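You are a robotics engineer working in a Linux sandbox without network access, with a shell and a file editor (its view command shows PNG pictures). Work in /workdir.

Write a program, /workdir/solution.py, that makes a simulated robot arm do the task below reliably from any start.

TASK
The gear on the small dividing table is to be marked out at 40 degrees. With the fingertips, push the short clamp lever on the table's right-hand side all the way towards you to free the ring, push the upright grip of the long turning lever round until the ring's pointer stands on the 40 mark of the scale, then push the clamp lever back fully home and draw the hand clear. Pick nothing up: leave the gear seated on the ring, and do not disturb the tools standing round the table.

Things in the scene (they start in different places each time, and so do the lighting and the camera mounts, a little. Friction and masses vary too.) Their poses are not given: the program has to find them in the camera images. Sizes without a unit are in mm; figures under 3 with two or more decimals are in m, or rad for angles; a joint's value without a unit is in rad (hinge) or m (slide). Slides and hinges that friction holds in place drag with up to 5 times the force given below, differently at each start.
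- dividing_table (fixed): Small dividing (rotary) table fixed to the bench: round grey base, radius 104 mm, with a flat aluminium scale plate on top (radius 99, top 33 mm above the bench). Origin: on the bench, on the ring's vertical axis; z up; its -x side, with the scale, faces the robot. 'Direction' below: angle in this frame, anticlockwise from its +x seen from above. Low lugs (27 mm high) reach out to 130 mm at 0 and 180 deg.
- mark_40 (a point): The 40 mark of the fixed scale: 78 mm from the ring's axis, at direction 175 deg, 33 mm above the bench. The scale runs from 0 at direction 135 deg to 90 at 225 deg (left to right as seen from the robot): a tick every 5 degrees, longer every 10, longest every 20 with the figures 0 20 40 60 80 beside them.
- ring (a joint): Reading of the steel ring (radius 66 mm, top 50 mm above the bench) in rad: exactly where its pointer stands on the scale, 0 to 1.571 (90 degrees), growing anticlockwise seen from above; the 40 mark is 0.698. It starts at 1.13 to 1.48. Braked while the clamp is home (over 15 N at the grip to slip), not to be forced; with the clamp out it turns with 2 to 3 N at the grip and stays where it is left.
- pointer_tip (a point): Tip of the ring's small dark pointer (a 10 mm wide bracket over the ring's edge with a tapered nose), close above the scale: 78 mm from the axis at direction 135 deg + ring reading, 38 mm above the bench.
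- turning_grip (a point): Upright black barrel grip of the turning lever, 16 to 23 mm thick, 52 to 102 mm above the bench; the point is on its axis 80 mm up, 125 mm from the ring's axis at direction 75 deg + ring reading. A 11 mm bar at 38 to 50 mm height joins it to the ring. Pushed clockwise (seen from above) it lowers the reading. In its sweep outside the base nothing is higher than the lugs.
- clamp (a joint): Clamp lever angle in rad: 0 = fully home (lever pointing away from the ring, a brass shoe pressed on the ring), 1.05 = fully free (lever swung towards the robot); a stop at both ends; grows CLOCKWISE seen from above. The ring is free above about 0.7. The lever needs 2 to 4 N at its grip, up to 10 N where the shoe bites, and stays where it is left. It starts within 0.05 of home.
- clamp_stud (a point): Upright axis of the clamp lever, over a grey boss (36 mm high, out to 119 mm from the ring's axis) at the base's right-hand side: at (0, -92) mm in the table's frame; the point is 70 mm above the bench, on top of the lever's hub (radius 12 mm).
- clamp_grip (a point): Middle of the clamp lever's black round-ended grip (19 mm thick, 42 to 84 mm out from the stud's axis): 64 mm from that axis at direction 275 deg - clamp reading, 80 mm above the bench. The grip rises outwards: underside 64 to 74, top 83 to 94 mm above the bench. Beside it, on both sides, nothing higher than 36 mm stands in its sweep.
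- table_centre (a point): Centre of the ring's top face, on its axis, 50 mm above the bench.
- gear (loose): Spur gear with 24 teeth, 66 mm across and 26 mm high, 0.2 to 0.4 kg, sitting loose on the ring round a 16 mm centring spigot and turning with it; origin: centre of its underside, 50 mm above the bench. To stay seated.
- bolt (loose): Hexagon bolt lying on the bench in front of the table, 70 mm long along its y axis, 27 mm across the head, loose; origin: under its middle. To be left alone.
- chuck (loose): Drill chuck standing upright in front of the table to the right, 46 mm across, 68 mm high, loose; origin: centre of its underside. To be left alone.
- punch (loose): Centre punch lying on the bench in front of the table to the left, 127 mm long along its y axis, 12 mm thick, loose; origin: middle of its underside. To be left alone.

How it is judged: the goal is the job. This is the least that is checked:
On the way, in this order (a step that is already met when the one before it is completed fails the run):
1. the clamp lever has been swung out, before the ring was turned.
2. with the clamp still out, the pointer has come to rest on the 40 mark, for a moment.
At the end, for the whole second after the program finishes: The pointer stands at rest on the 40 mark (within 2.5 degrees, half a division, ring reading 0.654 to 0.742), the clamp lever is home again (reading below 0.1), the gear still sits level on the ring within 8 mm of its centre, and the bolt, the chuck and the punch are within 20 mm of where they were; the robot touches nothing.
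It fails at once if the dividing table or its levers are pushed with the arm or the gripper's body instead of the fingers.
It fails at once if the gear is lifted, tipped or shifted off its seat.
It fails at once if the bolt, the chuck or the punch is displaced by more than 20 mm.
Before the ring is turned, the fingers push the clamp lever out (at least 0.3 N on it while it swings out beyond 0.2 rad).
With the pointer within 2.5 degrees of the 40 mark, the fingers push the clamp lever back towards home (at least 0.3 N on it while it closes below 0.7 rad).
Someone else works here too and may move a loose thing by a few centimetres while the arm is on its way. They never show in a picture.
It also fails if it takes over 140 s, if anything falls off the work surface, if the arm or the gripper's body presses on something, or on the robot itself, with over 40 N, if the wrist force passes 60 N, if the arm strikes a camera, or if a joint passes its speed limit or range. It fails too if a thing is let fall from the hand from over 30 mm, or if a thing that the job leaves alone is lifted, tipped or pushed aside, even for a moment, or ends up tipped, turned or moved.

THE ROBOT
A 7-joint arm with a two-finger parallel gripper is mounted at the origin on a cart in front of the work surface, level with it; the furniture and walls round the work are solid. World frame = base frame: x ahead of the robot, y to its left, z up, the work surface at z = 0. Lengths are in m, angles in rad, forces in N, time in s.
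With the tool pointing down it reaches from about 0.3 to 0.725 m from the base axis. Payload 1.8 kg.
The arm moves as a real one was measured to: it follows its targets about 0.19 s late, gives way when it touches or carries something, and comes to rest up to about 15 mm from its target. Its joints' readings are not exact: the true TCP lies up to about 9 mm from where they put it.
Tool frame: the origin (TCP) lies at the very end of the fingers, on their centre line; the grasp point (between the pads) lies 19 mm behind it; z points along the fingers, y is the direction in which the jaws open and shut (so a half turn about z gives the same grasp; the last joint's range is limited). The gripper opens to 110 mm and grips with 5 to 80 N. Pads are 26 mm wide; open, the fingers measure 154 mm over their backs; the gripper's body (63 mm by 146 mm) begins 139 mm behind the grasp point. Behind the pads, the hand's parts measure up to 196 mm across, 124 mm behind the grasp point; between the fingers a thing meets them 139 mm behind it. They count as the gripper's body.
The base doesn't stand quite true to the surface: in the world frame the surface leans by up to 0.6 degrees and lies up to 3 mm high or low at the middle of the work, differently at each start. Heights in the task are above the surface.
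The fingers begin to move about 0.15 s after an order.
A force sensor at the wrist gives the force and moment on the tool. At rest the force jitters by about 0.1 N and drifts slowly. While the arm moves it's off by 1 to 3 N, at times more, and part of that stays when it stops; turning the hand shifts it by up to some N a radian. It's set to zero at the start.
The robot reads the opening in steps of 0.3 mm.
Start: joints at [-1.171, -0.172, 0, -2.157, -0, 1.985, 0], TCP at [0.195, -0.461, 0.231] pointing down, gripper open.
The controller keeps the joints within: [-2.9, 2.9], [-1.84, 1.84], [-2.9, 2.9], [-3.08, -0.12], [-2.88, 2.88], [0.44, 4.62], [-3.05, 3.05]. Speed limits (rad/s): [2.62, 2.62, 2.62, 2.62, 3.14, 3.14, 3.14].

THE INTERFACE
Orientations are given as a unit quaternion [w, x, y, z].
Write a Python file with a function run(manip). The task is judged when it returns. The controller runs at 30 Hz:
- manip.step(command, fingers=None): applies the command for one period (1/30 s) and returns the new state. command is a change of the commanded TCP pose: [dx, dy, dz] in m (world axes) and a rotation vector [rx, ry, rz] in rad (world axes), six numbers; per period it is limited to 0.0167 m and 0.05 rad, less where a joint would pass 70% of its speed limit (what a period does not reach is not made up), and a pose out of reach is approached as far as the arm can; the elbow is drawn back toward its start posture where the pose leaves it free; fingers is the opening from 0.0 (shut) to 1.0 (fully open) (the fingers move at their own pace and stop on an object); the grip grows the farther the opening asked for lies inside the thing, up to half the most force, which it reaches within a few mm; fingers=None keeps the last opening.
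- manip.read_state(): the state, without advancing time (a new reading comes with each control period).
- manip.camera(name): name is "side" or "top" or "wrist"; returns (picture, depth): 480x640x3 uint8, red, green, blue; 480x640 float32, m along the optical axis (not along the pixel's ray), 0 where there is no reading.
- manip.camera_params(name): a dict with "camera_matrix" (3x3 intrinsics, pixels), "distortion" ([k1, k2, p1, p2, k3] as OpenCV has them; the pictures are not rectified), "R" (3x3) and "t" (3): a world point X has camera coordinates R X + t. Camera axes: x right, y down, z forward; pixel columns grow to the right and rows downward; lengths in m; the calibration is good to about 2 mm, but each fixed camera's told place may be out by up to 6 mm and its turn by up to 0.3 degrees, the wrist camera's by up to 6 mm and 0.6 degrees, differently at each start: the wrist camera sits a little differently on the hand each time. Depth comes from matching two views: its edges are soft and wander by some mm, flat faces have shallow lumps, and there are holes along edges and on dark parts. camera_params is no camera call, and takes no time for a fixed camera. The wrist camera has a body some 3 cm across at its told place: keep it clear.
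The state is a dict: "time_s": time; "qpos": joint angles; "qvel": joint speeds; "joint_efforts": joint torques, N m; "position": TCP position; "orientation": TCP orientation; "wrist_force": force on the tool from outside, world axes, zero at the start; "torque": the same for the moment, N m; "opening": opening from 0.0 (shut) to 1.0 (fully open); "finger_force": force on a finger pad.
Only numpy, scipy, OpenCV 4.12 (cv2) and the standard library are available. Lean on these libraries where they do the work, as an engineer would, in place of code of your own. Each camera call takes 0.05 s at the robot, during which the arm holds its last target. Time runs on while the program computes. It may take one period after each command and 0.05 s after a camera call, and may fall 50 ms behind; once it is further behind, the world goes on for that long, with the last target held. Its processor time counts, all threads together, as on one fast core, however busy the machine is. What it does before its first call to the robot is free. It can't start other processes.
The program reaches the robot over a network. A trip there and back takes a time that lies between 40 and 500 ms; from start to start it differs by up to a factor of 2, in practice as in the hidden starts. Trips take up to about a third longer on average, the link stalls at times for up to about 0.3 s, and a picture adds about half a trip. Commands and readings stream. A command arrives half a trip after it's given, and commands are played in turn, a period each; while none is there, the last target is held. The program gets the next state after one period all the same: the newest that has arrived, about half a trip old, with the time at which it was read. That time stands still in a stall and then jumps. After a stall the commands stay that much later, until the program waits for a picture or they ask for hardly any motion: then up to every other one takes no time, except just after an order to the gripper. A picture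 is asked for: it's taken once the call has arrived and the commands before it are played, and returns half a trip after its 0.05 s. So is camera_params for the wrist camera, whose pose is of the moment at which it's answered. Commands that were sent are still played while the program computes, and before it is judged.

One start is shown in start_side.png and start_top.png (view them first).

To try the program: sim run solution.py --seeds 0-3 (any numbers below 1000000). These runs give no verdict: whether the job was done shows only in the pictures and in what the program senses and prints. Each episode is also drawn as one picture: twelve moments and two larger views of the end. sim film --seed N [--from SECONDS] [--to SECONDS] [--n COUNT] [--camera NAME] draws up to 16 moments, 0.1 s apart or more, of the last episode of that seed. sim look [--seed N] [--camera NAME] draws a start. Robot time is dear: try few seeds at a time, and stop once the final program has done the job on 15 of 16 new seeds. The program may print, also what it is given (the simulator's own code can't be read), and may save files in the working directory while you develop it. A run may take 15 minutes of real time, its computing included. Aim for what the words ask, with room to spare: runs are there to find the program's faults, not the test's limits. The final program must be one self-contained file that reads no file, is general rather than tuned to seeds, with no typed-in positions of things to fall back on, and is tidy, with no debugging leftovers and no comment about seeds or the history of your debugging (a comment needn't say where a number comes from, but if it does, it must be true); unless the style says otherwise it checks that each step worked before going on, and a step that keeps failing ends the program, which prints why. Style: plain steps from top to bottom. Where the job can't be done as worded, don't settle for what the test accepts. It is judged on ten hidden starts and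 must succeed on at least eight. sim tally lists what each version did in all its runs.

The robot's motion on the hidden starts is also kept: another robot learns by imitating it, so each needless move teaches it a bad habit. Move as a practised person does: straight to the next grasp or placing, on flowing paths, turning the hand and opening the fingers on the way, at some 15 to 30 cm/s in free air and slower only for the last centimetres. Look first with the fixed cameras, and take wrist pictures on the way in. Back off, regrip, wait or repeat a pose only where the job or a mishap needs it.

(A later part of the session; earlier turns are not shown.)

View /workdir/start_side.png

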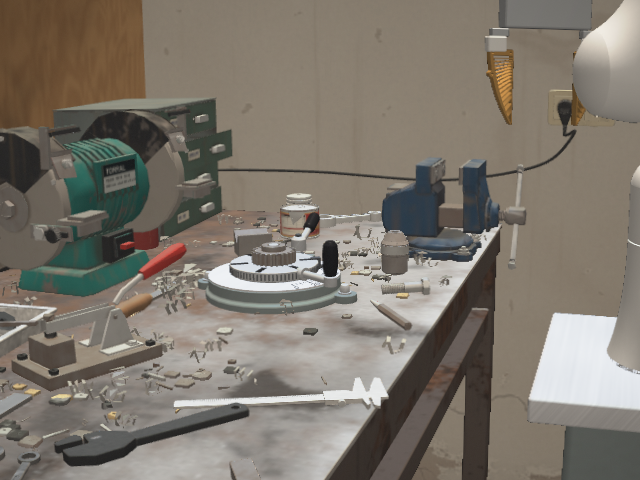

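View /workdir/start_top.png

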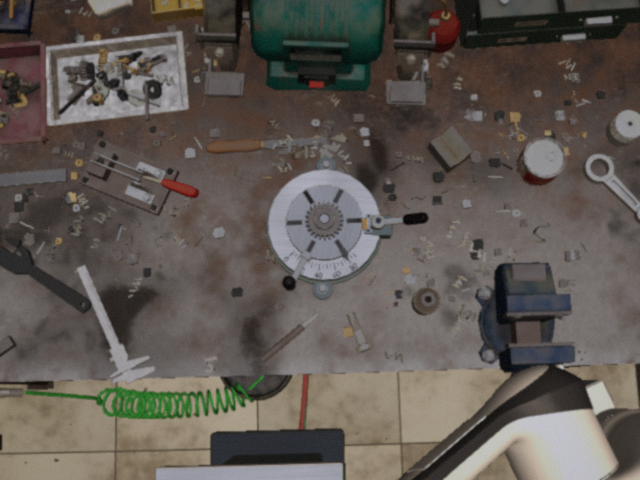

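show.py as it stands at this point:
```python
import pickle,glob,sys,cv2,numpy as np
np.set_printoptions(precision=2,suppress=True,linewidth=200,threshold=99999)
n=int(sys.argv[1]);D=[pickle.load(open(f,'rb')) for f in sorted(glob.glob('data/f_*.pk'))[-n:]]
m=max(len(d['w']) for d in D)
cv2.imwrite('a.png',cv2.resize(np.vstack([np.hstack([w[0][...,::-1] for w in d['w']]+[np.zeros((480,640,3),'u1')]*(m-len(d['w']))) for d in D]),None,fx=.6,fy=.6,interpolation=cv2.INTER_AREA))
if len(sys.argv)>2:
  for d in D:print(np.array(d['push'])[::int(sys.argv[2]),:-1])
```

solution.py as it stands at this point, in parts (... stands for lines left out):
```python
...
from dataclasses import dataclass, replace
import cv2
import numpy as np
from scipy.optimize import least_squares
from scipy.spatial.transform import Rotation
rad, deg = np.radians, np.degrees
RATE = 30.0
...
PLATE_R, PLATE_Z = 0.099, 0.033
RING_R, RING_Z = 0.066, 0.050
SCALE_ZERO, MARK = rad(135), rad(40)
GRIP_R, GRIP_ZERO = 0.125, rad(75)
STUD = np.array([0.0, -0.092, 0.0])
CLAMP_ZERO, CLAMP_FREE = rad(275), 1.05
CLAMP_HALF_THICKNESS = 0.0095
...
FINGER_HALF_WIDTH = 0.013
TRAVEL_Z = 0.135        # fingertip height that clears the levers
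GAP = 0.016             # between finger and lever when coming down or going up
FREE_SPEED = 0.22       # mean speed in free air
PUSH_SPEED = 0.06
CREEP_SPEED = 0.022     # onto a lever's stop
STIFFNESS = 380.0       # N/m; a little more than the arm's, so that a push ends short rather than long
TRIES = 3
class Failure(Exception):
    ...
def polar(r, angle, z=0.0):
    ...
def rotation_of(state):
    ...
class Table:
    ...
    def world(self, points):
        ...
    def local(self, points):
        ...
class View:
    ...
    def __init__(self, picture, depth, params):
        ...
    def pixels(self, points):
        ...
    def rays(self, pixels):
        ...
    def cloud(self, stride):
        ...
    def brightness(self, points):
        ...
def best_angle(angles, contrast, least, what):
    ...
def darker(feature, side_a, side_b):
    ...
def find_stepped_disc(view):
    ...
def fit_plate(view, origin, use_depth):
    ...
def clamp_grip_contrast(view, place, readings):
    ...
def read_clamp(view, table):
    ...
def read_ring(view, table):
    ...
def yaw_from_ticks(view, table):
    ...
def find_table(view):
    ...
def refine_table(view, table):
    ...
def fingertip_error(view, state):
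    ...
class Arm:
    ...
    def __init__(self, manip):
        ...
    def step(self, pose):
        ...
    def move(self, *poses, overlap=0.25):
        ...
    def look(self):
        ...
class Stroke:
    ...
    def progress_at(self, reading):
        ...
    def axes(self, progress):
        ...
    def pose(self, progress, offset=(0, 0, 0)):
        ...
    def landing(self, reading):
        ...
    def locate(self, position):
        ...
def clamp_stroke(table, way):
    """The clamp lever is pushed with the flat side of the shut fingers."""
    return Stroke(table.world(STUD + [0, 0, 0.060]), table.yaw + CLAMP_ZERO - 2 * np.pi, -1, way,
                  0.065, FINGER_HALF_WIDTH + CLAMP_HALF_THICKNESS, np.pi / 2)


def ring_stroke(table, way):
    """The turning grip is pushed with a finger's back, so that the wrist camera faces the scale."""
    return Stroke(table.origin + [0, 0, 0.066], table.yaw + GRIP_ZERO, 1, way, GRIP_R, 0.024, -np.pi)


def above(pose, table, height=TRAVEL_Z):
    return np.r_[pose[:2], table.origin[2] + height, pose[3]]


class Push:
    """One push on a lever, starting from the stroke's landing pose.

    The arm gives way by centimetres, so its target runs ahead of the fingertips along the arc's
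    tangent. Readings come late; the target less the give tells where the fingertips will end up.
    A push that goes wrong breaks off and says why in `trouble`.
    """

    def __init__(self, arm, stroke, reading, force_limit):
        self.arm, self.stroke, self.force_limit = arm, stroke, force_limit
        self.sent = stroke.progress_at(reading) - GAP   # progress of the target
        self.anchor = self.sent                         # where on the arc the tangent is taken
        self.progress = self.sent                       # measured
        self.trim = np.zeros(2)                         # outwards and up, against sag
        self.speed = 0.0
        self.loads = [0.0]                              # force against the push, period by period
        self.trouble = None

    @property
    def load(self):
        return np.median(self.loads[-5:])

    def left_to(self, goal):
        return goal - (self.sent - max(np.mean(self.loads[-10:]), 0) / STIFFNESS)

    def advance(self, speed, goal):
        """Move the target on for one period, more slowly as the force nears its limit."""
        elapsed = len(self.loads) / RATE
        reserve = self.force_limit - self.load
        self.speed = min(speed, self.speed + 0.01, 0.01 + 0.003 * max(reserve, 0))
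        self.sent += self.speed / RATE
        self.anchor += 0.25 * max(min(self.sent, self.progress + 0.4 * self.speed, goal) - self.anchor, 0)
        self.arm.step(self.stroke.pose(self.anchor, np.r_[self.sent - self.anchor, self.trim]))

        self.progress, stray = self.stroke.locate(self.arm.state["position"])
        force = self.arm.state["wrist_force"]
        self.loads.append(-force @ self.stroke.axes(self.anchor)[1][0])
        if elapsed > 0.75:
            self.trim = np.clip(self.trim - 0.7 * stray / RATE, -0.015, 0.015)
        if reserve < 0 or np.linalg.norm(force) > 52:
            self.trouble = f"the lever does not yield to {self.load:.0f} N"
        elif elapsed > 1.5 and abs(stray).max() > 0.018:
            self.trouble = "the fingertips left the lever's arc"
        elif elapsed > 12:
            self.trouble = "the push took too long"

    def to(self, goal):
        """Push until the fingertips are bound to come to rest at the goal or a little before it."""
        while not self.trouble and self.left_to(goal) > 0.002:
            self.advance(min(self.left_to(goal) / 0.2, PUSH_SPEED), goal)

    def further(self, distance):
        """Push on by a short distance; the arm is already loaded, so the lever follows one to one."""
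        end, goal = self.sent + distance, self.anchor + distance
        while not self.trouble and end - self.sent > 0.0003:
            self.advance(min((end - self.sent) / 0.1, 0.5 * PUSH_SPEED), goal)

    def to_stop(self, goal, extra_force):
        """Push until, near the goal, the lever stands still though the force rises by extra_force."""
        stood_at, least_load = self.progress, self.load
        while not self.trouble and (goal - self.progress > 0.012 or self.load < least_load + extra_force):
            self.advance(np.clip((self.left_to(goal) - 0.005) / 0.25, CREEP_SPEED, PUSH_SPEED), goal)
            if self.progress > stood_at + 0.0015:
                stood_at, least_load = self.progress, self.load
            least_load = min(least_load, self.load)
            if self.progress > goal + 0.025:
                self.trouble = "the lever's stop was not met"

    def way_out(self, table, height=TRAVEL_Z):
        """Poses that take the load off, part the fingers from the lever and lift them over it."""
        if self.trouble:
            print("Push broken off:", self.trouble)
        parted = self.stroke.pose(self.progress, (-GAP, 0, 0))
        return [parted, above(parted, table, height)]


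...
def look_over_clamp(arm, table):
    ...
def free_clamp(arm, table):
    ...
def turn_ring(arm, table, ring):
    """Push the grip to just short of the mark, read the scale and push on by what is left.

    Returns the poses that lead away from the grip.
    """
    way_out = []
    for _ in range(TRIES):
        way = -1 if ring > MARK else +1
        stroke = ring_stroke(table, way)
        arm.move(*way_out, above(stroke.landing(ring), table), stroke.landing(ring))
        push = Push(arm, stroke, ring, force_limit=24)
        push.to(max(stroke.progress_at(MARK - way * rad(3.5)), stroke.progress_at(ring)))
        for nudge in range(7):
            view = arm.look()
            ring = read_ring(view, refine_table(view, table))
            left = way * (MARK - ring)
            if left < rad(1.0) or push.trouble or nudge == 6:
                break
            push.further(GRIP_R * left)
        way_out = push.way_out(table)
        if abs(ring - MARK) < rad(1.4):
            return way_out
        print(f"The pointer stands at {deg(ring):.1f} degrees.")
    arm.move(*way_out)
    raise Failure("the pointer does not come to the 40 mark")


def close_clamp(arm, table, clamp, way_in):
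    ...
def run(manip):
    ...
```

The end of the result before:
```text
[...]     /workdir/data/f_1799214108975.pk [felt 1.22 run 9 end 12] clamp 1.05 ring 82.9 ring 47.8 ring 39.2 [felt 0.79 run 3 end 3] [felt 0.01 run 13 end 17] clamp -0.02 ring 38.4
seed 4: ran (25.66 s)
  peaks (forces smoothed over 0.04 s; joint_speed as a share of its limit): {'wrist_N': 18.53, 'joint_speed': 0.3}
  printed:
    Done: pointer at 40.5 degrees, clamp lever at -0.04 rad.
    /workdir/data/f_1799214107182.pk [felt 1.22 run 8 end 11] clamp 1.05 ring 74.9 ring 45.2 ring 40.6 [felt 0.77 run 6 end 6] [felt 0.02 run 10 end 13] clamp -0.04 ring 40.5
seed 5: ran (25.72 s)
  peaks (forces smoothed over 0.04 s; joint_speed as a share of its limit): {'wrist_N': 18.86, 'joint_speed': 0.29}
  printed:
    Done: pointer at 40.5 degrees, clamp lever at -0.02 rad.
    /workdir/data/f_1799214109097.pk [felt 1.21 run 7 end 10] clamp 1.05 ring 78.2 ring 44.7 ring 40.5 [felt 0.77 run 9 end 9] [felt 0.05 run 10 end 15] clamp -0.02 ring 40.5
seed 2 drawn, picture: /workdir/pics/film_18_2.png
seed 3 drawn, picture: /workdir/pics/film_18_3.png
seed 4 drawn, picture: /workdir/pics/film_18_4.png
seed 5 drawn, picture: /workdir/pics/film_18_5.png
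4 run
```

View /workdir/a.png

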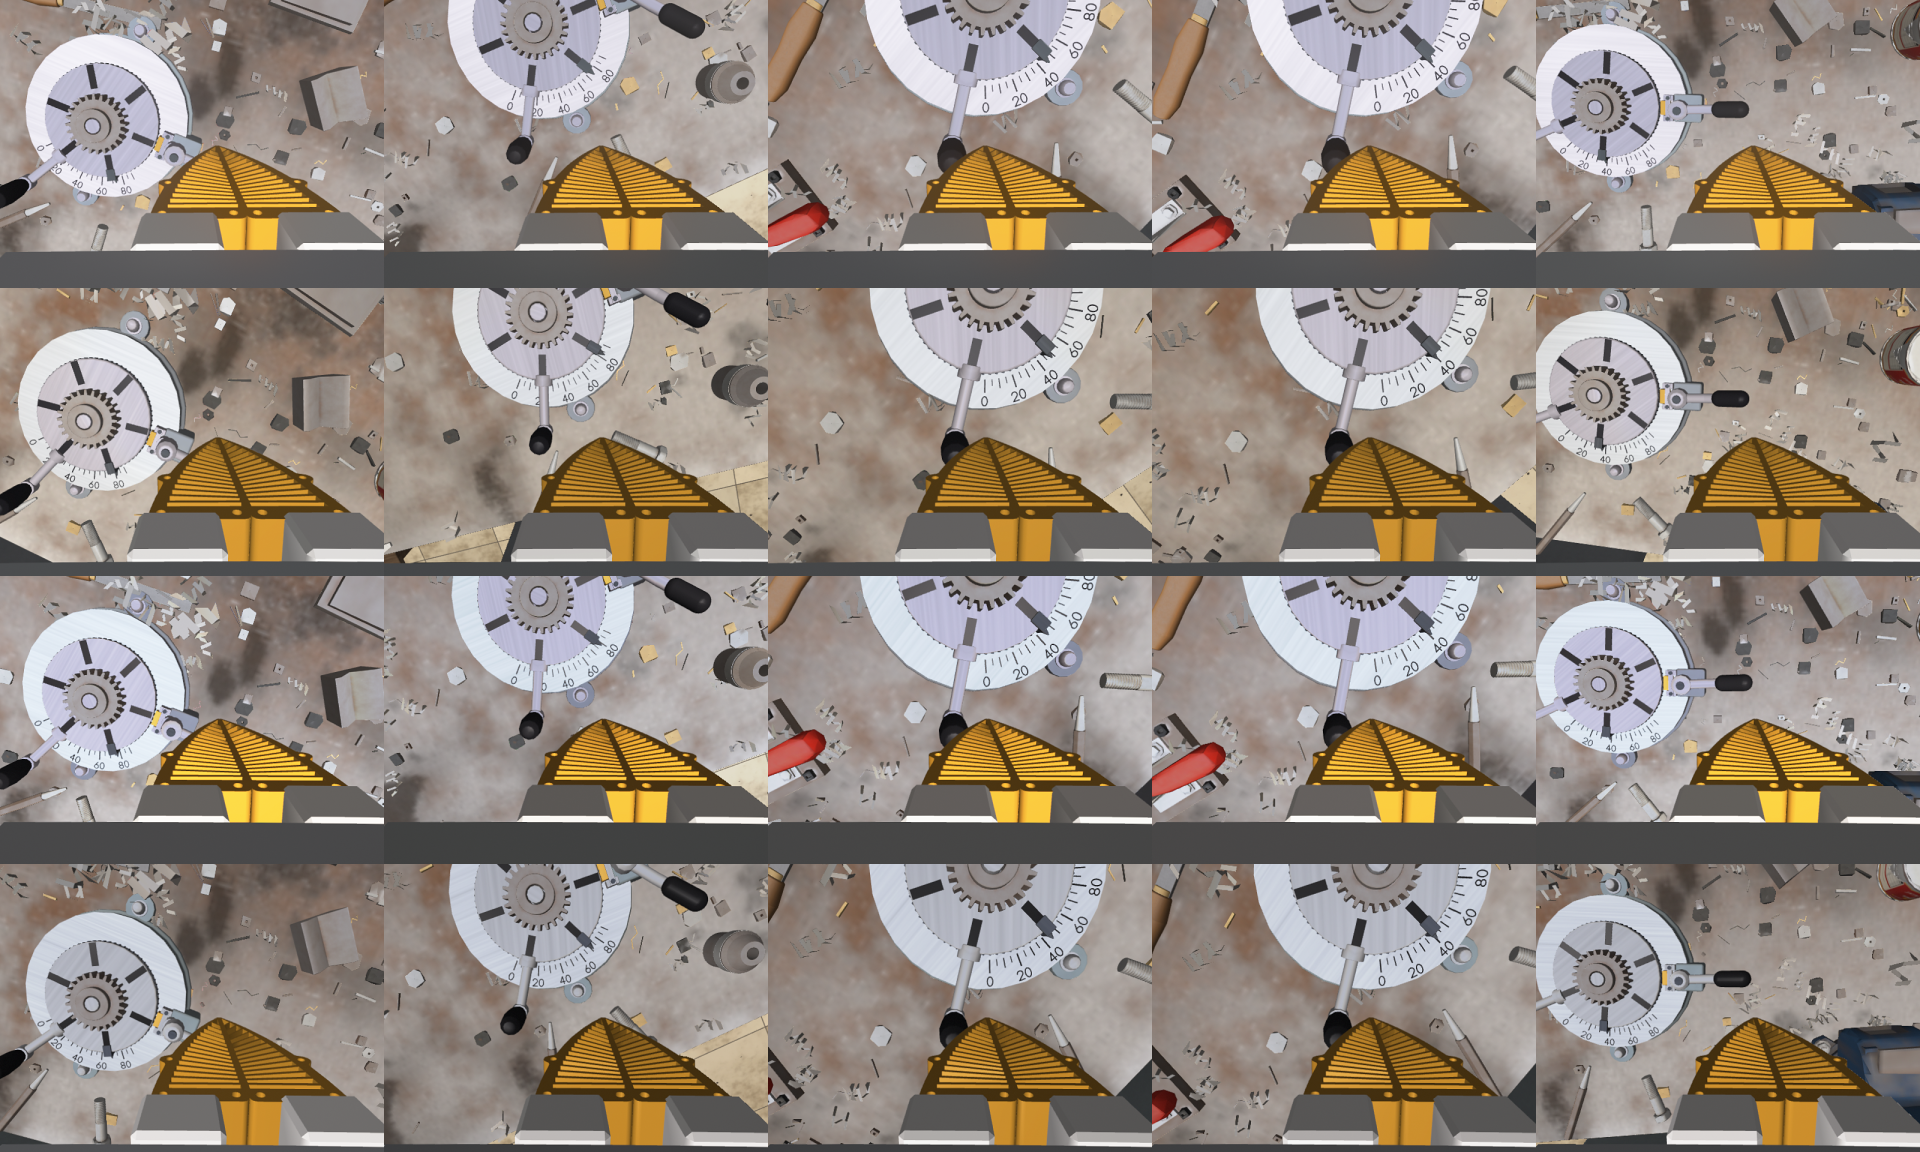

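```bash
cd /workdir; cat > c8.py <<'E'
import pickle,glob,sys
from solution import *
import solution as S
np.set_printoptions(precision=2,suppress=True,linewidth=200,threshold=99999)
d=pickle.load(open('data/f_1799214108975.pk','rb'));P=np.array(d['push']);L=np.array(d['log'])
print(P[::4,:-1])
for w in d['w']:
    t=w[3]['time_s'];i=np.searchsorted(L[:,0],t)
    print('pic',t,w[3]['position']*1e3,w[3]['qvel'])
    if 10<t<20: print(np.c_[L[i-12:i+24:3,0],L[i-12:i+24:3,1:4]*1e3,L[i-12:i+24:3,5:8]*1e3,L[i-12:i+24:3,8:11]])
E
python3 c8.py; sim film --seed 3 --from 5 --to 10.5 --n 12 --camera side
```

```text
[[  4.83  -0.24  -0.24  -0.33 -15.6   80.83   0.     0.    -0.18   0.99   2.  ]
 [  4.94  -0.17  -0.21  -0.3  -13.8   76.44   0.     0.    -0.36   1.5    6.  ]
 [  5.08  -0.05  -0.12  -0.26 -10.2   57.67   0.     0.     0.02   1.79  10.  ]
 [  5.19   0.08  -0.01  -0.21  -7.69  32.12   0.     0.     0.03   0.71  14.  ]
 [  5.38   0.2    0.11  -0.15  -5.64  -1.4    0.     0.     0.04   1.85  18.  ]
 [  5.51   0.32   0.19  -0.13  -4.59  -7.57   0.     0.    -0.21   1.45  22.  ]
 [  5.62   0.45   0.23  -0.12  -2.77  -6.8    0.22   0.49   0.15   0.55  26.  ]
 [  5.76   0.57   0.26  -0.04   0.14  -5.9    0.31   1.06   0.11   0.48  30.  ]
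 [  5.91   0.69   0.34   0.06   2.02  -5.81   0.18   1.61   0.11   2.56  34.  ]
 [  6.03   0.82   0.41   0.07   3.    -5.66  -0.07   2.14   2.81   4.16  38.  ]
 [  6.17   0.93   0.41   0.07   3.72  -5.44  -0.39   2.65   5.71   7.25  42.  ]
 [  6.3    1.03   0.41   0.09   4.01  -5.26  -0.76   3.15   7.24   9.06  46.  ]
 [  6.45   1.13   0.41   0.16   3.83  -5.21  -1.12   3.63   8.44  10.56  50.  ]
 [  6.58   1.21   0.43   0.26   3.45  -5.25  -1.46   4.12   9.     9.6   54.  ]
 [  6.68   1.26   0.45   0.37   2.61  -5.36  -1.74   4.62   8.74   9.36  58.  ]
 [  6.84   1.31   0.54   0.52   1.21  -5.39  -1.9    5.13   8.17   9.51  62.  ]
 [  6.94   1.35   0.64   0.6    0.5   -4.48  -1.97   5.59   8.04   6.51  66.  ]
 [  7.08   1.4    0.74   0.7   -0.28  -2.98  -1.96   5.91   8.8   10.4   70.  ]
 [  7.22   1.44   0.83   0.78  -0.74  -3.11  -1.91   6.2    8.71  10.37  74.  ]
 [  7.32   1.49   0.91   0.82  -0.81  -2.9   -1.83   6.47   8.57  10.08  78.  ]
 [  7.47   1.53   0.96   0.88  -0.38  -2.68  -1.78   6.73   8.47  10.39  82.  ]
 [  7.63   1.58   1.02   0.94   0.52  -2.8   -1.8    6.99   8.99  10.66  86.  ]
 [  7.68   1.63   1.04   0.96   0.8   -2.78  -1.86   7.25   8.98  10.67  90.  ]
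 [  7.89   1.67   1.05   1.05  -0.03  -0.66  -1.91   7.43   8.88   9.11  94.  ]
 [  8.     1.72   1.05   1.08  -0.19   1.75  -1.9    7.36   8.54   9.59  98.  ]
 [  8.18   1.76   1.05   1.12  -0.01   2.48  -1.9    7.15   8.94   9.52 102.  ]
 [  8.3    1.81   1.05   1.17   0.1    2.84  -1.9    6.88   8.31   8.61 106.  ]
 [  8.41   1.85   1.05   1.21   0.18   2.79  -1.92   6.63   8.57   9.68 110.  ]
 [  8.49   1.9    1.05   1.22   0.11   2.98  -1.93   6.36   9.44  11.12 114.  ]
 [  8.68   1.94   1.05   1.22   0.11   3.07  -1.94   6.07  10.9   12.13 118.  ]
 [  8.82   1.99   1.05   1.22   0.09   3.13  -1.95   5.78  11.46  13.   122.  ]
 [ 12.54   1.56   1.57   1.66   3.    66.9    0.     0.     0.47   0.95   4.  ]
 [ 12.63   1.5    1.54   1.63   1.88  60.93   0.     0.     0.2    1.17   8.  ]
 [ 12.79   1.44   1.48   1.58   2.64  39.76   0.     0.    -0.57   0.62  12.  ]
 [ 12.93   1.37   1.42   1.57   4.8   16.45   0.     0.    -0.37   1.53  16.  ]
 [ 13.07   1.31   1.39   1.57   6.09   0.64   0.     0.    -0.17   1.27  20.  ]
 [ 13.2    1.25   1.38   1.56   5.79  -3.06  -0.14   0.07   0.42   0.96  24.  ]
 [ 13.3    1.18   1.37   1.55   4.7   -3.    -0.62   0.35   1.23   1.61  28.  ]
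 [ 13.46   1.12   1.34   1.48   1.82  -3.04  -0.9    0.63   1.04   0.5   32.  ]
 [ 13.61   1.05   1.28   1.41   0.34  -3.4   -0.96   0.94   3.58   3.79  36.  ]
 [ 13.75   0.99   1.22   1.37   0.19  -3.09  -0.98   1.23   3.43   3.78  40.  ]
 [ 13.85   0.93   1.18   1.33  -0.36  -3.1   -0.97   1.52   3.69   3.71  44.  ]
 [ 13.97   0.86   1.14   1.28  -1.03  -3.05  -0.9    1.81   3.28   3.04  48.  ]
 [ 14.12   0.8    1.07   1.2   -1.85  -2.88  -0.75   2.08   3.01   3.    52.  ]
 [ 14.27   0.75   1.04   1.14  -2.04  -2.7   -0.56   2.34   2.75   2.95  56.  ]
 [ 14.38   0.72   1.04   1.08  -1.84  -2.28  -0.38   2.57   2.44   2.94  60.  ]
 [ 15.59   0.7    0.97   0.8   -0.7    2.27  -0.29   2.47   2.74   3.02  64.  ]
 [ 15.71   0.66   0.92   0.8   -0.71   2.28  -0.22   2.25   2.74   2.95  68.  ]
 [ 15.86   0.63   0.91   0.8   -0.72   2.28  -0.16   2.04   2.66   2.85  72.  ]
 [ 16.     0.6    0.9    0.8   -0.72   2.28  -0.09   1.83   2.66   2.93  76.  ]
 [ 16.12   0.59   0.9    0.79  -0.46   2.17  -0.03   1.62   3.43   3.55  80.  ]
 [ 19.07   1.43   1.46   1.95  23.01  75.25   0.     0.    -0.09   1.79   4.  ]
 [ 19.22   1.33   1.41   1.62  10.3   63.8    0.     0.    -1.48   2.36   8.  ]
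 [ 19.28   1.2    1.29   1.55   9.93  53.82   0.     0.    -2.19   2.29  12.  ]
 [ 19.43   1.08   1.19   1.5    8.74  27.12   0.     0.    -0.97   0.97  16.  ]
 [ 19.58   0.96   1.14   1.48   7.83   2.06   0.     0.    -0.38   1.3   20.  ]
 [ 19.75   0.83   1.12   1.47   7.91  -5.76  -0.18   0.13   0.06   0.61  24.  ]
 [ 19.88   0.71   1.1    1.41   6.12  -3.28  -0.83   0.55  -0.23   0.91  28.  ]
 [ 20.01   0.59   1.03   1.3    4.65   0.11  -1.31   0.66   0.77   0.77  32.  ]
 [ 20.13   0.46   0.93   1.18   4.2    1.77  -1.72   0.54   0.77   5.62  36.  ]
 [ 20.28   0.34   0.85   1.17   4.7   -0.19  -2.15   0.51   5.24   8.03  40.  ]
 [ 20.4    0.22   0.82   1.17   5.09   0.11  -2.61   0.52   8.38   9.32  44.  ]
 [ 20.46   0.09   0.8    1.16   5.17   0.11  -3.09   0.51   8.89   9.43  48.  ]
 [ 20.65  -0.03   0.77   1.07   4.11   0.25  -3.52   0.49   9.51   9.99  52.  ]
 [ 20.82  -0.14   0.71   0.92   2.55   0.37  -3.83   0.46   9.72  10.24  56.  ]
 [ 20.93  -0.22   0.68   0.82   1.24   0.43  -3.99   0.42   9.38   9.87  60.  ]
 [ 21.09  -0.26   0.64   0.68  -0.76   0.44  -3.99   0.38   9.88  11.09  64.  ]
 [ 21.2   -0.31   0.55   0.6   -1.91   0.59  -3.85   0.33  10.54  11.17  68.  ]
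 [ 21.34  -0.35   0.47   0.51  -2.87   0.58  -3.61   0.28  11.64  12.89  72.  ]
 [ 21.47  -0.4    0.38   0.43  -3.54   0.66  -3.31   0.22  12.42  13.43  76.  ]
 [ 21.62  -0.44   0.3    0.36  -4.19   0.66  -2.94   0.16  12.47  13.45  80.  ]
 [ 21.75  -0.49   0.23   0.3   -4.48   0.76  -2.53   0.09  12.46  13.81  84.  ]
 [ 21.88  -0.53   0.17   0.25  -4.29   0.8   -2.12   0.02  12.13  13.09  88.  ]
 [ 22.02  -0.58   0.12   0.21  -4.03   0.84  -1.73  -0.06  12.56  13.23  92.  ]
 [ 22.15  -0.62   0.07   0.16  -3.7    0.81  -1.38  -0.14  12.2   12.84  96.  ]
 [ 22.25  -0.67   0.03   0.12  -3.51   0.87  -1.05  -0.22  12.42  13.42 100.  ]
 [ 22.37  -0.71   0.01   0.07  -3.35   0.83  -0.73  -0.3   12.6   12.78 104.  ]
 [ 22.55  -0.76   0.     0.01  -3.21   0.76  -0.42  -0.37  12.36  13.81 108.  ]
 [ 22.65  -0.8    0.     0.01  -2.64   0.84  -0.15  -0.45  13.16  14.07 112.  ]
 [ 22.8   -0.85   0.     0.01  -1.96   0.9    0.05  -0.53  13.77  15.21 116.  ]
 [ 22.94  -0.89   0.     0.01  -1.42   0.96   0.2   -0.62  14.9   18.4  120.  ]
 [ 22.99  -0.94   0.     0.01  -1.23   0.88   0.33  -0.7   16.13  16.54 124.  ]
 [ 23.21  -0.98   0.     0.01  -0.94   0.97   0.42  -0.79  15.92  17.52 128.  ]
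 [ 23.35  -1.03   0.     0.01  -0.89   1.     0.51  -0.88  16.98  18.33 132.  ]]
pic 4.175 [ 607.35 -282.46  146.49] [ 0.02  0.   -0.02  0.01  0.   -0.    0.  ]
pic 11.6167 [ 421.81 -176.39  139.22] [ 0. -0. -0. -0.  0.  0. -0.]
[[  10.43  425.58 -179.79  140.38  520.72 -302.04  136.64   -0.72   -1.82    0.1 ]
 [  10.53  423.8  -177.36  140.38  508.9  -283.8   137.58    0.23   -0.75    0.57]
 [  10.66  423.8  -177.36  140.38  489.09 -256.83  136.43   -0.8    -0.22   -1.51]
 [  10.74  423.8  -177.36  140.38  476.02 -238.93  136.17    0.19    0.97   -1.88]
 [  11.65  423.81 -177.1   140.34  421.84 -176.41  139.24   -0.32   -0.25   -0.53]
 [  11.72  423.9  -173.81  139.84  421.88 -176.42  139.26   -0.3    -0.2    -0.44]
 [  11.79  424.04 -168.39  138.9   421.91 -176.43  139.27   -0.34   -0.19   -0.45]
 [  11.93  424.18 -162.93  130.58  421.9  -176.43  139.26   -0.26   -0.09   -0.45]
 [  12.07  424.27 -159.53  114.5   421.89 -176.42  139.25   -0.27   -0.17   -0.51]
 [  12.18  424.28 -159.21   95.82  421.89 -176.43  139.25   -0.2    -0.07   -0.34]
 [  12.28  424.28 -159.21   79.14  421.85 -176.42  139.22   -0.35   -0.14   -0.13]
 [  12.38  424.28 -159.21   69.44  421.79 -175.62  138.75   -0.41   -0.25   -0.15]]
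pic 15.4 [454.07 -68.31  70.88] [-0.  0.  0.  0.  0.  0.  0.]
[[  14.32  460.81  -62.76   71.02  434.91 -102.8    66.04   -0.13   -2.97    0.09]
 [  14.41  461.65  -61.43   71.19  436.69  -98.06   66.47   -0.46   -3.1    -0.11]
 [  14.5   461.65  -61.43   71.19  438.61  -93.37   67.05   -0.9    -2.56   -0.35]
 [  14.6   461.65  -61.43   71.19  440.93  -88.32   67.88   -1.1    -3.29   -0.36]
 [  15.52  462.18  -60.91   71.24  454.1   -68.3    70.89   -1.03   -2.67    0.09]
 [  15.62  464.74  -59.17   71.08  454.1   -68.33   70.9    -1.03   -2.69    0.11]
 [  15.71  466.94  -57.13   70.92  454.11  -68.3    70.9    -1.07   -2.75    0.01]
 [  15.82  469.08  -55.03   70.77  454.1   -68.3    70.89   -1.02   -2.75    0.07]
 [  15.93  471.2   -52.91   70.61  454.11  -68.3    70.89   -1.06   -2.68   -0.01]
 [  16.03  473.11  -50.96   70.45  454.14  -68.27   70.9    -1.78   -2.76   -0.27]
 [  16.12  473.82  -50.21   70.29  454.47  -67.48   70.78   -2.76   -2.09    0.8 ]
 [  16.23  473.91  -50.1    70.24  455.65  -65.65   70.96   -1.06   -2.5     0.74]]
pic 17.1417 [467.55 -54.9   70.94] [ 0.01 -0.   -0.01 -0.    0.   -0.    0.  ]
[[ 16.07 473.45 -50.61  70.39 454.24 -68.15  70.89  -2.68  -2.24  -0.37]
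 [ 16.16 473.91 -50.1   70.24 454.75 -66.92  70.8   -2.14  -1.77   0.81]
 [ 16.27 473.91 -50.1   70.24 456.04 -65.12  70.93  -1.71  -2.02   0.66]
 [ 16.36 473.91 -50.1   70.24 457.47 -63.51  70.87  -2.35  -2.42   0.98]
 [ 17.18 473.49 -50.46  70.22 467.55 -54.9   70.93  -1.8   -1.93   1.06]
 [ 17.27 468.07 -54.97  69.94 467.54 -54.9   70.92  -1.8   -2.08   1.04]
 [ 17.41 459.02 -62.51  69.48 467.54 -54.91  70.92  -1.81  -2.01   1.11]
 [ 17.52 449.62 -70.34  74.54 467.55 -54.89  70.93  -1.79  -1.96   1.07]
 [ 17.59 443.15 -75.72  88.7  467.52 -54.89  70.91  -1.76  -1.99   1.07]
 [ 17.68 442.04 -76.65 107.1  467.54 -54.91  70.92  -1.76  -1.99   1.23]
 [ 17.76 443.56 -81.8  124.57 467.5  -55.17  70.92  -1.23  -0.42   0.8 ]
 [ 17.87 447.85 -96.32 136.11 467.31 -55.72  70.82  -0.4    1.02  -0.1 ]]
pic 25.4417 [ 539.43 -327.55  174.76] [-0.    0.01 -0.    0.    0.    0.   -0.  ]
picture: /workdir/pics/part_0_3.png
```

```bash
cd /workdir; cat > unw.py <<'E'
import pickle,glob,sys
from solution import *
rows=[]
for f in sorted(glob.glob('data/f_*.pk'))[-int(sys.argv[1]):]:
    d=pickle.load(open(f,'rb'));row=[]
    V=View(*d['w'][0][:3]);st=d['w'][0][3];R=rotation_of(st).as_euler('xyz')[2]
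    yaw=R-rad(5)-.35; o=st['position']-polar(.165,yaw-rad(75));o[2]=0
    o=fit_plate(V,o,True);T=None
    for y in (0,.1,-.1):
        try:
            T=refine_table(V,Table(o,yaw+y));break
        except Failure:pass
    for w in (d['w'][-2],d['w'][-1]):
        V=View(*w[:3]);W=refine_table(V,T);g=deg(read_ring(V,W))
        a=SCALE_ZERO+rad(np.arange(28,52,.05))[None];r=np.arange(.064,.098,.00017)[:,None]
        A=V.brightness(W.world(polar(r,a,.033)));B=V.brightness(W.world(polar(r[:100],a,.038)))
        I=cv2.cvtColor(np.nan_to_num(np.vstack([B,A[50:]])).astype('u1'),cv2.COLOR_GRAY2BGR)
        x=int((g-28)/.05);cv2.line(I,(x,0),(x,100),(0,0,255),1);cv2.line(I,(240,100),(240,180),(0,200,0),1)
        cv2.putText(I,'%.1f'%g,(5,20),0,.6,(0,0,255),2);row.append(I)
    rows.append(np.hstack(row))
if len(rows)>4: rows=[np.hstack(rows[i:i+2]) for i in range(0,len(rows),2)]
cv2.imwrite('b.png',np.vstack(rows))
E
python3 unw.py 4
```

View /workdir/b.png

View /workdir/pics/part_0_3.png

```text
Traceback (most recent call last):
  File "/workdir/unw.py", line 14, in <module>
    V=View(*w[:3]);W=refine_table(V,T);g=deg(read_ring(V,W))
                     ~~~~~~~~~~~~^^^^^
  File "/workdir/solution.py", line 203, in refine_table
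    table = replace(table, origin=fit_plate(view, table.origin, use_depth=True))
                                                  ^^^^^^^^^^^^
AttributeError: 'NoneType' object has no attribute 'origin'
```

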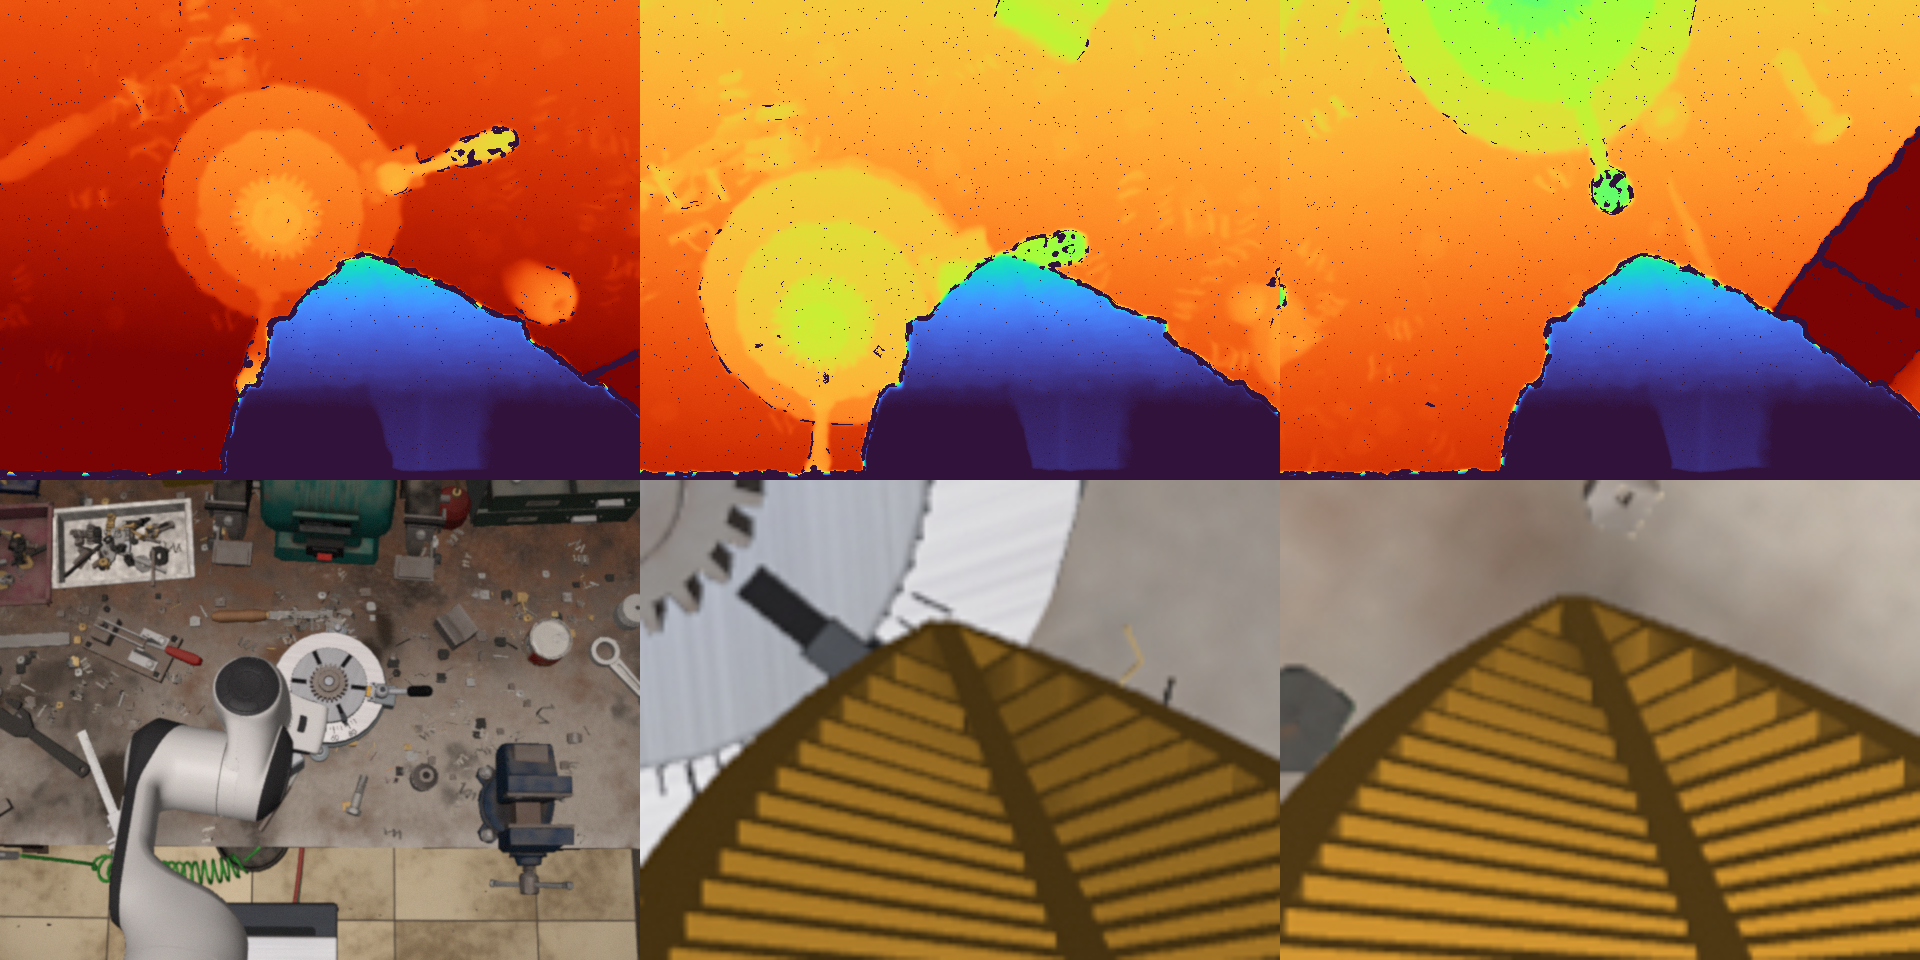

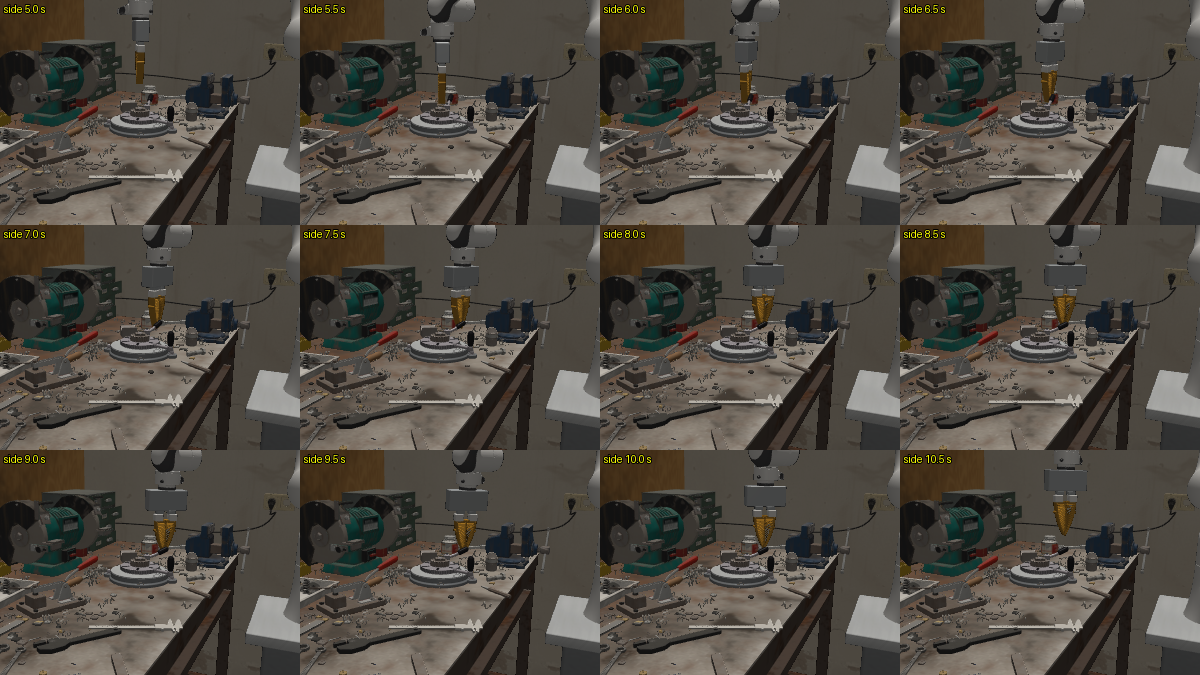

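```bash
cd /workdir; sed -i "s/yaw=R-rad(5)-.35; o=st\['position'\]-polar(.165,yaw-rad(75));o\[2\]=0/yaw=R-rad(5)-.346; o=st['position']-polar(.155,yaw-rad(71));o[2]=0/; s/o=fit_plate(V,o,True);T=None/o=find_stepped_disc(V) if 0 else o;X=V.cloud(3);X=X[(np.hypot(*(X-o)[:,:2].T)<.07)\&(X[:,2]>.068)\&(X[:,2]<.1)];o[:2]=np.median(X[:,:2],0);T=None/" unw.py; python3 unw.py 4
```

View /workdir/b.png

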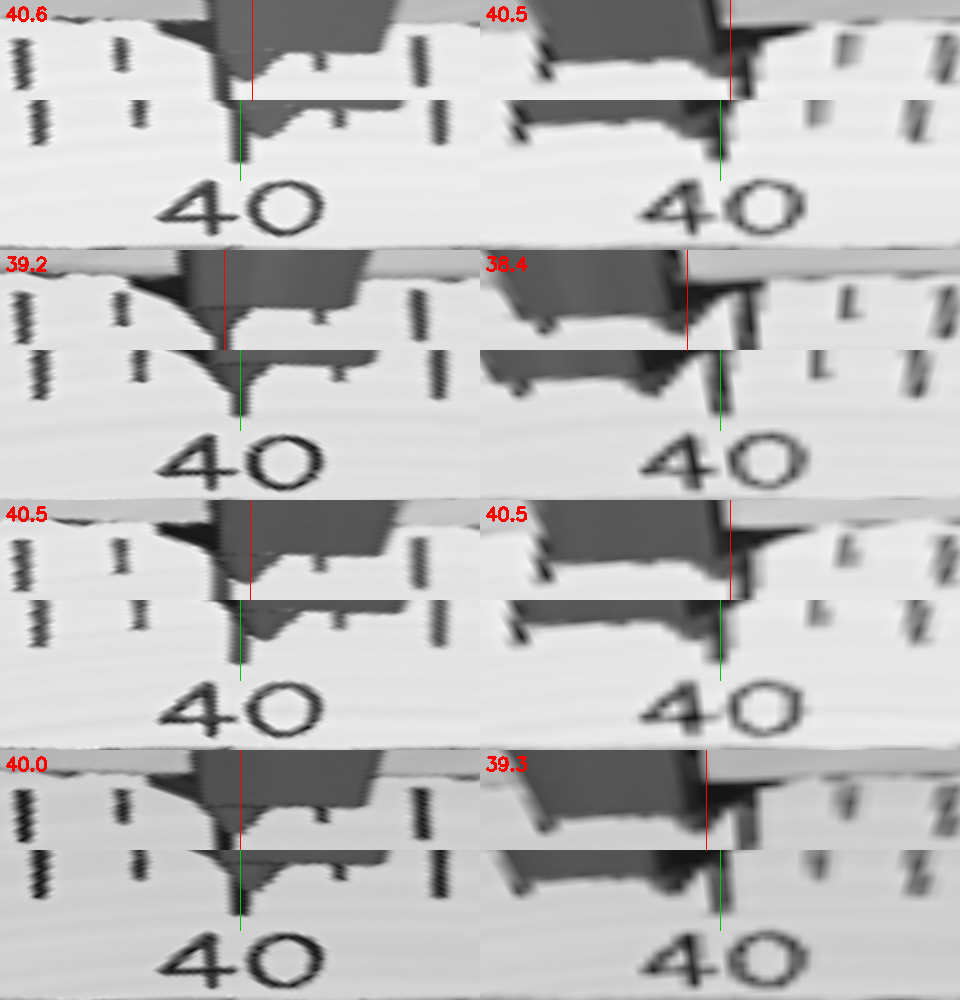

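```bash
cd /workdir; python3 - <<'E'
s=open('solution.py').read()
def rep(a,b):
    global s
    assert s.count(a)==1,a
    s=s.replace(a,b)
rep("        self.progress = self.sent                       # measured\n","")
rep('''    @property
    def load(self):''','''    @property
    def progress(self):
        return self.stroke.locate(self.arm.state["position"])[0]

    @property
    def load(self):''')
rep('''    def left_to(self, goal):
        return goal - (self.sent - max(np.mean(self.loads[-10:]), 0) / STIFFNESS)
''','''    @property
    def bound_for(self):
        """Where the fingertips will come to rest if the target stays where it is."""
        return self.sent - max(np.mean(self.loads[-10:]), 0) / STIFFNESS
''')
rep('''        self.anchor += 0.25 * max(min(self.sent, self.progress + 0.4 * self.speed, goal) - self.anchor, 0)
''','''        expected = min(self.bound_for, self.progress + 0.3 * self.stroke.radius, goal)
        self.anchor += 0.25 * max(expected - self.anchor, 0)
''')
rep('''        self.progress, stray = self.stroke.locate(self.arm.state["position"])
''','''        stray = self.stroke.locate(self.arm.state["position"])[1]
''')
rep("self.left_to(goal) > 0.002","goal - self.bound_for > 0.002")
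rep("min(self.left_to(goal) / 0.2, PUSH_SPEED)","min((goal - self.bound_for) / 0.2, PUSH_SPEED)")
rep("(self.left_to(goal) - 0.005) / 0.25","(goal - self.bound_for) / 0.25")
rep("end, goal = self.sent + distance, self.anchor + distance","end, goal = self.sent + distance, self.progress + distance")
rep('''        parted = self.stroke.pose(self.progress, (-GAP, 0, 0))
''','''        # The hand keeps its yaw: turning it while it touches would nudge the lever.
        parted = np.r_[self.stroke.pose(self.progress, (-GAP, 0, 0))[:3], self.arm.target[3]]
''')
rep("0.065, FINGER_HALF_WIDTH","0.062, FINGER_HALF_WIDTH")
rep("push.further(GRIP_R * left)","push.further(0.95 * GRIP_R * left)")
rep("GRIP_R, 0.024, -np.pi","GRIP_R, 0.023, -np.pi")
open('solution.py','w').write(s)
E
cat solution.py harness.txt > dbg.py; sim run dbg.py --seeds 2,3,6,7,8,9 | grep -v drawn
```

```text
seed 2: ran (26.27 s)
  peaks (forces smoothed over 0.04 s; joint_speed as a share of its limit): {'wrist_N': 16.43, 'joint_speed': 0.39}
  printed:
    Done: pointer at 39.8 degrees, clamp lever at -0.02 rad.
    /workdir/data/f_1799214235895.pk [felt 1.24 run 4 end 7] clamp 1.05 ring 71.4 ring 44.1 ring 40.5 [felt 0.69 run 4 end 4] [felt 0.04 run 7 end 12] clamp -0.02 ring 39.8
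seed 3: ran (27.89 s)
  peaks (forces smoothed over 0.04 s; joint_speed as a share of its limit): {'wrist_N': 19.25, 'joint_speed': 0.4}
  printed:
    Done: pointer at 38.8 degrees, clamp lever at -0.02 rad.
    /workdir/data/f_1799214235274.pk [felt 1.21 run 9 end 12] clamp 1.05 ring 82.9 ring 47.0 ring 39.6 [felt 0.66 run 3 end 3] [felt 0.02 run 11 end 15] clamp -0.02 ring 38.8
seed 6: ran (28.23 s)
  peaks (forces smoothed over 0.04 s; joint_speed as a share of its limit): {'wrist_N': 19.78, 'joint_speed': 0.41}
  printed:
    Done: pointer at 40.5 degrees, clamp lever at -0.05 rad.
    /workdir/data/f_1799214237011.pk [felt 1.21 run 6 end 9] clamp 1.04 ring 80.1 ring 45.5 ring 40.8 [felt 0.69 run 6 end 6] [felt 0.00 run 11 end 15] clamp -0.05 ring 40.5
seed 7: ran (30.57 s)
  peaks (forces smoothed over 0.04 s; joint_speed as a share of its limit): {'wrist_N': 20.16, 'joint_speed': 0.34}
  printed:
    Done: pointer at 40.5 degrees, clamp lever at -0.02 rad.
    /workdir/data/f_1799214239569.pk [felt 1.25 run 4 end 7] clamp 1.05 ring 65.6 ring 53.8 ring 41.2 ring 40.5 [felt 0.67 run 7 end 7] [felt 0.05 run 10 end 14] clamp -0.02 ring 40.5
seed 8: ran (28.57 s)
  peaks (forces smoothed over 0.04 s; joint_speed as a share of its limit): {'wrist_N': 17.27, 'joint_speed': 0.39}
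  printed:
    Done: pointer at 40.6 degrees, clamp lever at -0.04 rad.
    /workdir/data/f_1799214265722.pk [felt 1.21 run 3 end 7] clamp 1.02 ring 65.0 ring 44.6 ring 40.7 [felt 0.70 run 7 end 7] [felt -0.01 run 5 end 10] clamp -0.04 ring 40.6
seed 9: ran (28.17 s)
  peaks (forces smoothed over 0.04 s; joint_speed as a share of its limit): {'wrist_N': 22.21, 'joint_speed': 0.37}
  printed:
    Done: pointer at 40.3 degrees, clamp lever at -0.04 rad.
    /workdir/data/f_1799214265222.pk [felt 1.23 run 9 end 12] clamp 1.03 ring 82.4 ring 47.1 ring 39.8 [felt 0.67 run 6 end 6] [felt -0.01 run 13 end 17] clamp -0.04 ring 40.3
6 run
```

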